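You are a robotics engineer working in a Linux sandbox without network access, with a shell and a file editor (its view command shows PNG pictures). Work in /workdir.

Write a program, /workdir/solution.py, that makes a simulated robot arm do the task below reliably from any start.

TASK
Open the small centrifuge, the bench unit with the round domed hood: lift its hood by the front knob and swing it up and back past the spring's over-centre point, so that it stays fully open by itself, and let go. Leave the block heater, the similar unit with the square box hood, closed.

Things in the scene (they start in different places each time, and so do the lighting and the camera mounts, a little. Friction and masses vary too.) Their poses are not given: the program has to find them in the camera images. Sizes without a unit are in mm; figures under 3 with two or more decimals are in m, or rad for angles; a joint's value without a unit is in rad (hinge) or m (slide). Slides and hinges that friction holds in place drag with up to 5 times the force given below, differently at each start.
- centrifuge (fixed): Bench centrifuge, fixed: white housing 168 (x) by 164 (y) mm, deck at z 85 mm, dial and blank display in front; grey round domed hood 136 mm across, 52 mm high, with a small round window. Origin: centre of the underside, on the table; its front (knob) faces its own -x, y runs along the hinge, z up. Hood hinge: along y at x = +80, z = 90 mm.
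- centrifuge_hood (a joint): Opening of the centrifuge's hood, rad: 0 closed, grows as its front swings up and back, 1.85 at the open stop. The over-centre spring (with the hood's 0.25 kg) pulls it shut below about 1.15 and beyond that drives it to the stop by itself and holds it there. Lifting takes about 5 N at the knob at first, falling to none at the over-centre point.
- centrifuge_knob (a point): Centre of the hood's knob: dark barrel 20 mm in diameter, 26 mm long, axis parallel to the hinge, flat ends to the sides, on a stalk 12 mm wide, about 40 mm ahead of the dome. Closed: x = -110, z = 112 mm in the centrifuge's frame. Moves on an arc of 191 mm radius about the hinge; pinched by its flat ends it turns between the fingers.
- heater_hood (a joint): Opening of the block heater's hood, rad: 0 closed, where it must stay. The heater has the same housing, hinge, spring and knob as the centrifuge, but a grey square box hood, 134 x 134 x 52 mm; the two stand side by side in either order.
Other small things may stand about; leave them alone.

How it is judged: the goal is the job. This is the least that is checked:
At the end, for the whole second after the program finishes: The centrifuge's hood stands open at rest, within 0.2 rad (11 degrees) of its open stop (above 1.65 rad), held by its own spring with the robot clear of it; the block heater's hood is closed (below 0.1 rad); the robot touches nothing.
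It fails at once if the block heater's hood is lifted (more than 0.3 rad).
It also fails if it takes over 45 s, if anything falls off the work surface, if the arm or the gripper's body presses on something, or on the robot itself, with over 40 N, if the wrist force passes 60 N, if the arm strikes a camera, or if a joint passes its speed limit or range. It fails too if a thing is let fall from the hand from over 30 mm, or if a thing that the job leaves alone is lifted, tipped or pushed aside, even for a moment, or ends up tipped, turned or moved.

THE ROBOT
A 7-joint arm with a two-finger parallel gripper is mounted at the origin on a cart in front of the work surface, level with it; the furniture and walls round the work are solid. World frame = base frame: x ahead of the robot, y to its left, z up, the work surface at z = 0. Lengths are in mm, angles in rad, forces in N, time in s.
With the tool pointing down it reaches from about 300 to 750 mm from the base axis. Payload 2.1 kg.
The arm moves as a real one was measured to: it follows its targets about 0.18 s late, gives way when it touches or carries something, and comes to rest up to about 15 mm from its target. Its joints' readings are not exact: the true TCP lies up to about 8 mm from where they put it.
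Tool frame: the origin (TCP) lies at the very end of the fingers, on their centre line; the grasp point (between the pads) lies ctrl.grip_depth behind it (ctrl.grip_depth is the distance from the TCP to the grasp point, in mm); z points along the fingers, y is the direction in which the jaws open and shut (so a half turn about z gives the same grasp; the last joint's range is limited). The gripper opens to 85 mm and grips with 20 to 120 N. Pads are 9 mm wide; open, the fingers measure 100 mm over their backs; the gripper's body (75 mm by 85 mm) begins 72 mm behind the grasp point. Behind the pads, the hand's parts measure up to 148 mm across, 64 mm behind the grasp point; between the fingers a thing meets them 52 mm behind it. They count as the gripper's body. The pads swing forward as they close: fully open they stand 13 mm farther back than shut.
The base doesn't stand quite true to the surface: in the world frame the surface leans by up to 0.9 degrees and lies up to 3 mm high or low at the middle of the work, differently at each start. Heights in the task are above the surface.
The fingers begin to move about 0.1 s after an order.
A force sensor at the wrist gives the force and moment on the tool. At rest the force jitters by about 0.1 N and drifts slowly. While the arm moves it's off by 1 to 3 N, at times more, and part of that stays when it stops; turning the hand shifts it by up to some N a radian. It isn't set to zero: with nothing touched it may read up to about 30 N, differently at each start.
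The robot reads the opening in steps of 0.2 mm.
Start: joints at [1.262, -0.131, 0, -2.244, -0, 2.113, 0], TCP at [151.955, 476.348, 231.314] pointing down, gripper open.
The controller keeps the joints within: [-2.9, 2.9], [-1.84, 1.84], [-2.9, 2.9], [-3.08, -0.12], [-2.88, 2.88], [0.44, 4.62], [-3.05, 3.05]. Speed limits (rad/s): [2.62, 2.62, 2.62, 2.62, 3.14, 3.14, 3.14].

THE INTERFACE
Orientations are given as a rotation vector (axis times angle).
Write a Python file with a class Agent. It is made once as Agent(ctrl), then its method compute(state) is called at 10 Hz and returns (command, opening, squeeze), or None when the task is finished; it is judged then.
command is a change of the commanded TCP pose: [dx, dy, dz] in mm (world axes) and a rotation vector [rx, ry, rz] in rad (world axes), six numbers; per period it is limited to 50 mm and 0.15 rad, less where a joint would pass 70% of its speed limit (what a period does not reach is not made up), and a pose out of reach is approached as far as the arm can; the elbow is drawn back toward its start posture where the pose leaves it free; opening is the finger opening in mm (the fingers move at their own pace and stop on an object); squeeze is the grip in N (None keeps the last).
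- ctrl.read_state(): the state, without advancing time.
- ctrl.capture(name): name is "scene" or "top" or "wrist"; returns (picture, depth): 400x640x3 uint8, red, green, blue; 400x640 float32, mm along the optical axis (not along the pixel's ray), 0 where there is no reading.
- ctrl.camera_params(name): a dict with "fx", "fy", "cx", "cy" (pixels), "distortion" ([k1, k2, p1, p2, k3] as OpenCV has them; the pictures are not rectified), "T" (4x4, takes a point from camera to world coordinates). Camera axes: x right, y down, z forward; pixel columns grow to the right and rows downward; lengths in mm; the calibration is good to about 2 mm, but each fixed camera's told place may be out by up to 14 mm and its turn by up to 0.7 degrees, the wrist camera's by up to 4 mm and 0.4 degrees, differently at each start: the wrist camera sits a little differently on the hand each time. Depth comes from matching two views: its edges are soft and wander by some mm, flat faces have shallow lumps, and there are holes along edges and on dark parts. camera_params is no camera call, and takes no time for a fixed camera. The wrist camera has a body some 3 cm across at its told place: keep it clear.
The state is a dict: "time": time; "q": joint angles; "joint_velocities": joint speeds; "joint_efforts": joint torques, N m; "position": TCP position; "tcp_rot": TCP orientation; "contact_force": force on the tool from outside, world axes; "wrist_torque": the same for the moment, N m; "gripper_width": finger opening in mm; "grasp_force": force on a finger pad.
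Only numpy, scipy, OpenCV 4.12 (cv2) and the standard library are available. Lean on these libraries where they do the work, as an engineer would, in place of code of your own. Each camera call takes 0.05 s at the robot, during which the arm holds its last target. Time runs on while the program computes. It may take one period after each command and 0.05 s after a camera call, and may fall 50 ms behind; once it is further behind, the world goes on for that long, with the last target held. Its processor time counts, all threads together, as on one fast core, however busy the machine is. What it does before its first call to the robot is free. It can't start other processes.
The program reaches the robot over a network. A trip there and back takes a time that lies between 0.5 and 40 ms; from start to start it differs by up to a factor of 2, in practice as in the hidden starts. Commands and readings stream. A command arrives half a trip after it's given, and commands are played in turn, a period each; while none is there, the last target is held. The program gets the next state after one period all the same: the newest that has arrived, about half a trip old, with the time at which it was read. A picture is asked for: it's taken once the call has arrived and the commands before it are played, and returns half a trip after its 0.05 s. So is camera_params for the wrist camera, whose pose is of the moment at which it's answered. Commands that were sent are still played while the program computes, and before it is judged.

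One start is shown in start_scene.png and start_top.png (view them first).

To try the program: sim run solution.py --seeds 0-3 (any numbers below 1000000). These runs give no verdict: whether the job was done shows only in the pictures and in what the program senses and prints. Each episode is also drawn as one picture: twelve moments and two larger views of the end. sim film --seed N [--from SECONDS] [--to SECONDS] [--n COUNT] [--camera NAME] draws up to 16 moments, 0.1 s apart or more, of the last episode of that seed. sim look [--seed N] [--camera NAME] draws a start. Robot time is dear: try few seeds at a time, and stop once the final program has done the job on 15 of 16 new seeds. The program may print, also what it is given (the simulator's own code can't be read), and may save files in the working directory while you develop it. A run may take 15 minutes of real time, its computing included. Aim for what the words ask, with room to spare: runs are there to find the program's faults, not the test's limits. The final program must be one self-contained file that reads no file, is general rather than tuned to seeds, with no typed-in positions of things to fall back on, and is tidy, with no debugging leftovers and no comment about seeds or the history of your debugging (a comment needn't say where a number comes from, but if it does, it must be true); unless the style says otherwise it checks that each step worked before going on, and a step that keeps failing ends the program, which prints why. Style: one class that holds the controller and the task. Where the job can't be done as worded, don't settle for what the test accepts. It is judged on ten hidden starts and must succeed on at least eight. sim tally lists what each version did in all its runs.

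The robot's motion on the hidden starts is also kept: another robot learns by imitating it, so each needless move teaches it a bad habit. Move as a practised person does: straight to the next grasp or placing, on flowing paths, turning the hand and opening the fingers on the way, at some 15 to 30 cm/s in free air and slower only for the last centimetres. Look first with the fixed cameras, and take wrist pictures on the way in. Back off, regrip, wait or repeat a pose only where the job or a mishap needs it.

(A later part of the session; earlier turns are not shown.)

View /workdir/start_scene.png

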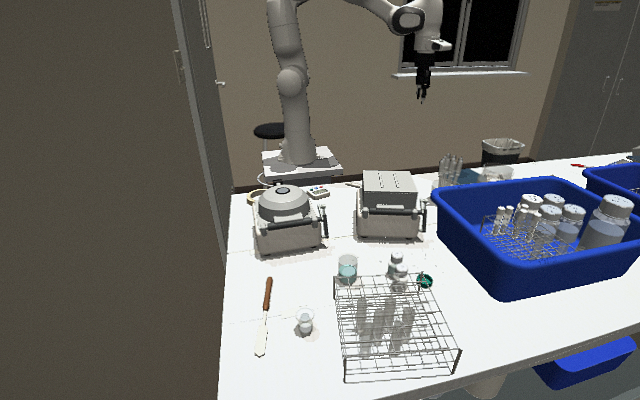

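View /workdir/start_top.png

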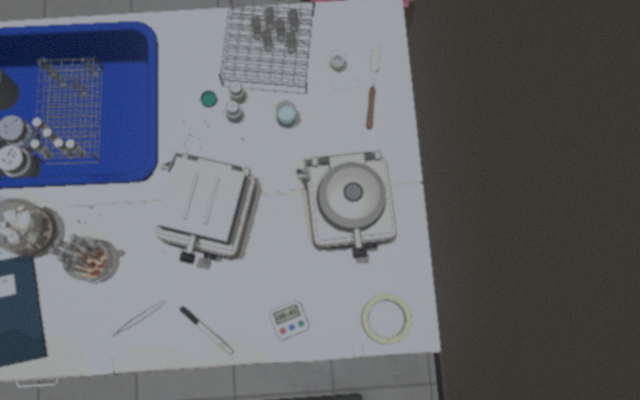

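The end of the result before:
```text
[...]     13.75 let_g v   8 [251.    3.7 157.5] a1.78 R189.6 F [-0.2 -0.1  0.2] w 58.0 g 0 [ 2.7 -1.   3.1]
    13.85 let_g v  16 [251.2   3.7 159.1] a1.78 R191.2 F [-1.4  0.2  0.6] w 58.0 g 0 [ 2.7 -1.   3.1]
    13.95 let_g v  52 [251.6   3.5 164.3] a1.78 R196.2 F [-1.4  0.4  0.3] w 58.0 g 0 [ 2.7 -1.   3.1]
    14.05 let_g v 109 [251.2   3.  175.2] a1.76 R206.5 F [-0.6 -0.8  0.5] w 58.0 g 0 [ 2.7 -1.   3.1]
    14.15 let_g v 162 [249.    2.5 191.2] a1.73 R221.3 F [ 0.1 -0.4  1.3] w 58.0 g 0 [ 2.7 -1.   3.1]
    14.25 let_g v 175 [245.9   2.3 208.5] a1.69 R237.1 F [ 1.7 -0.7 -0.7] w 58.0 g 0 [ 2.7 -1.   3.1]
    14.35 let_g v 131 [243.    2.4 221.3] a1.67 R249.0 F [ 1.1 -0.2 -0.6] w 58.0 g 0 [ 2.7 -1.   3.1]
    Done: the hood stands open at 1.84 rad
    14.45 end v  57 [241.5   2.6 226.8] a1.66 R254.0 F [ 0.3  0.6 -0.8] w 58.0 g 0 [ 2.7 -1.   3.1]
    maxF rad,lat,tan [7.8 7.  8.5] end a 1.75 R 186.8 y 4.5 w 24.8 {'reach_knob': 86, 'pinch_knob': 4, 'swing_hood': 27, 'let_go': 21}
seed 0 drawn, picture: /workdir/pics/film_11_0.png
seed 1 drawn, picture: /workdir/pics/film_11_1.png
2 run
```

View /workdir/pics/film_11_0.png

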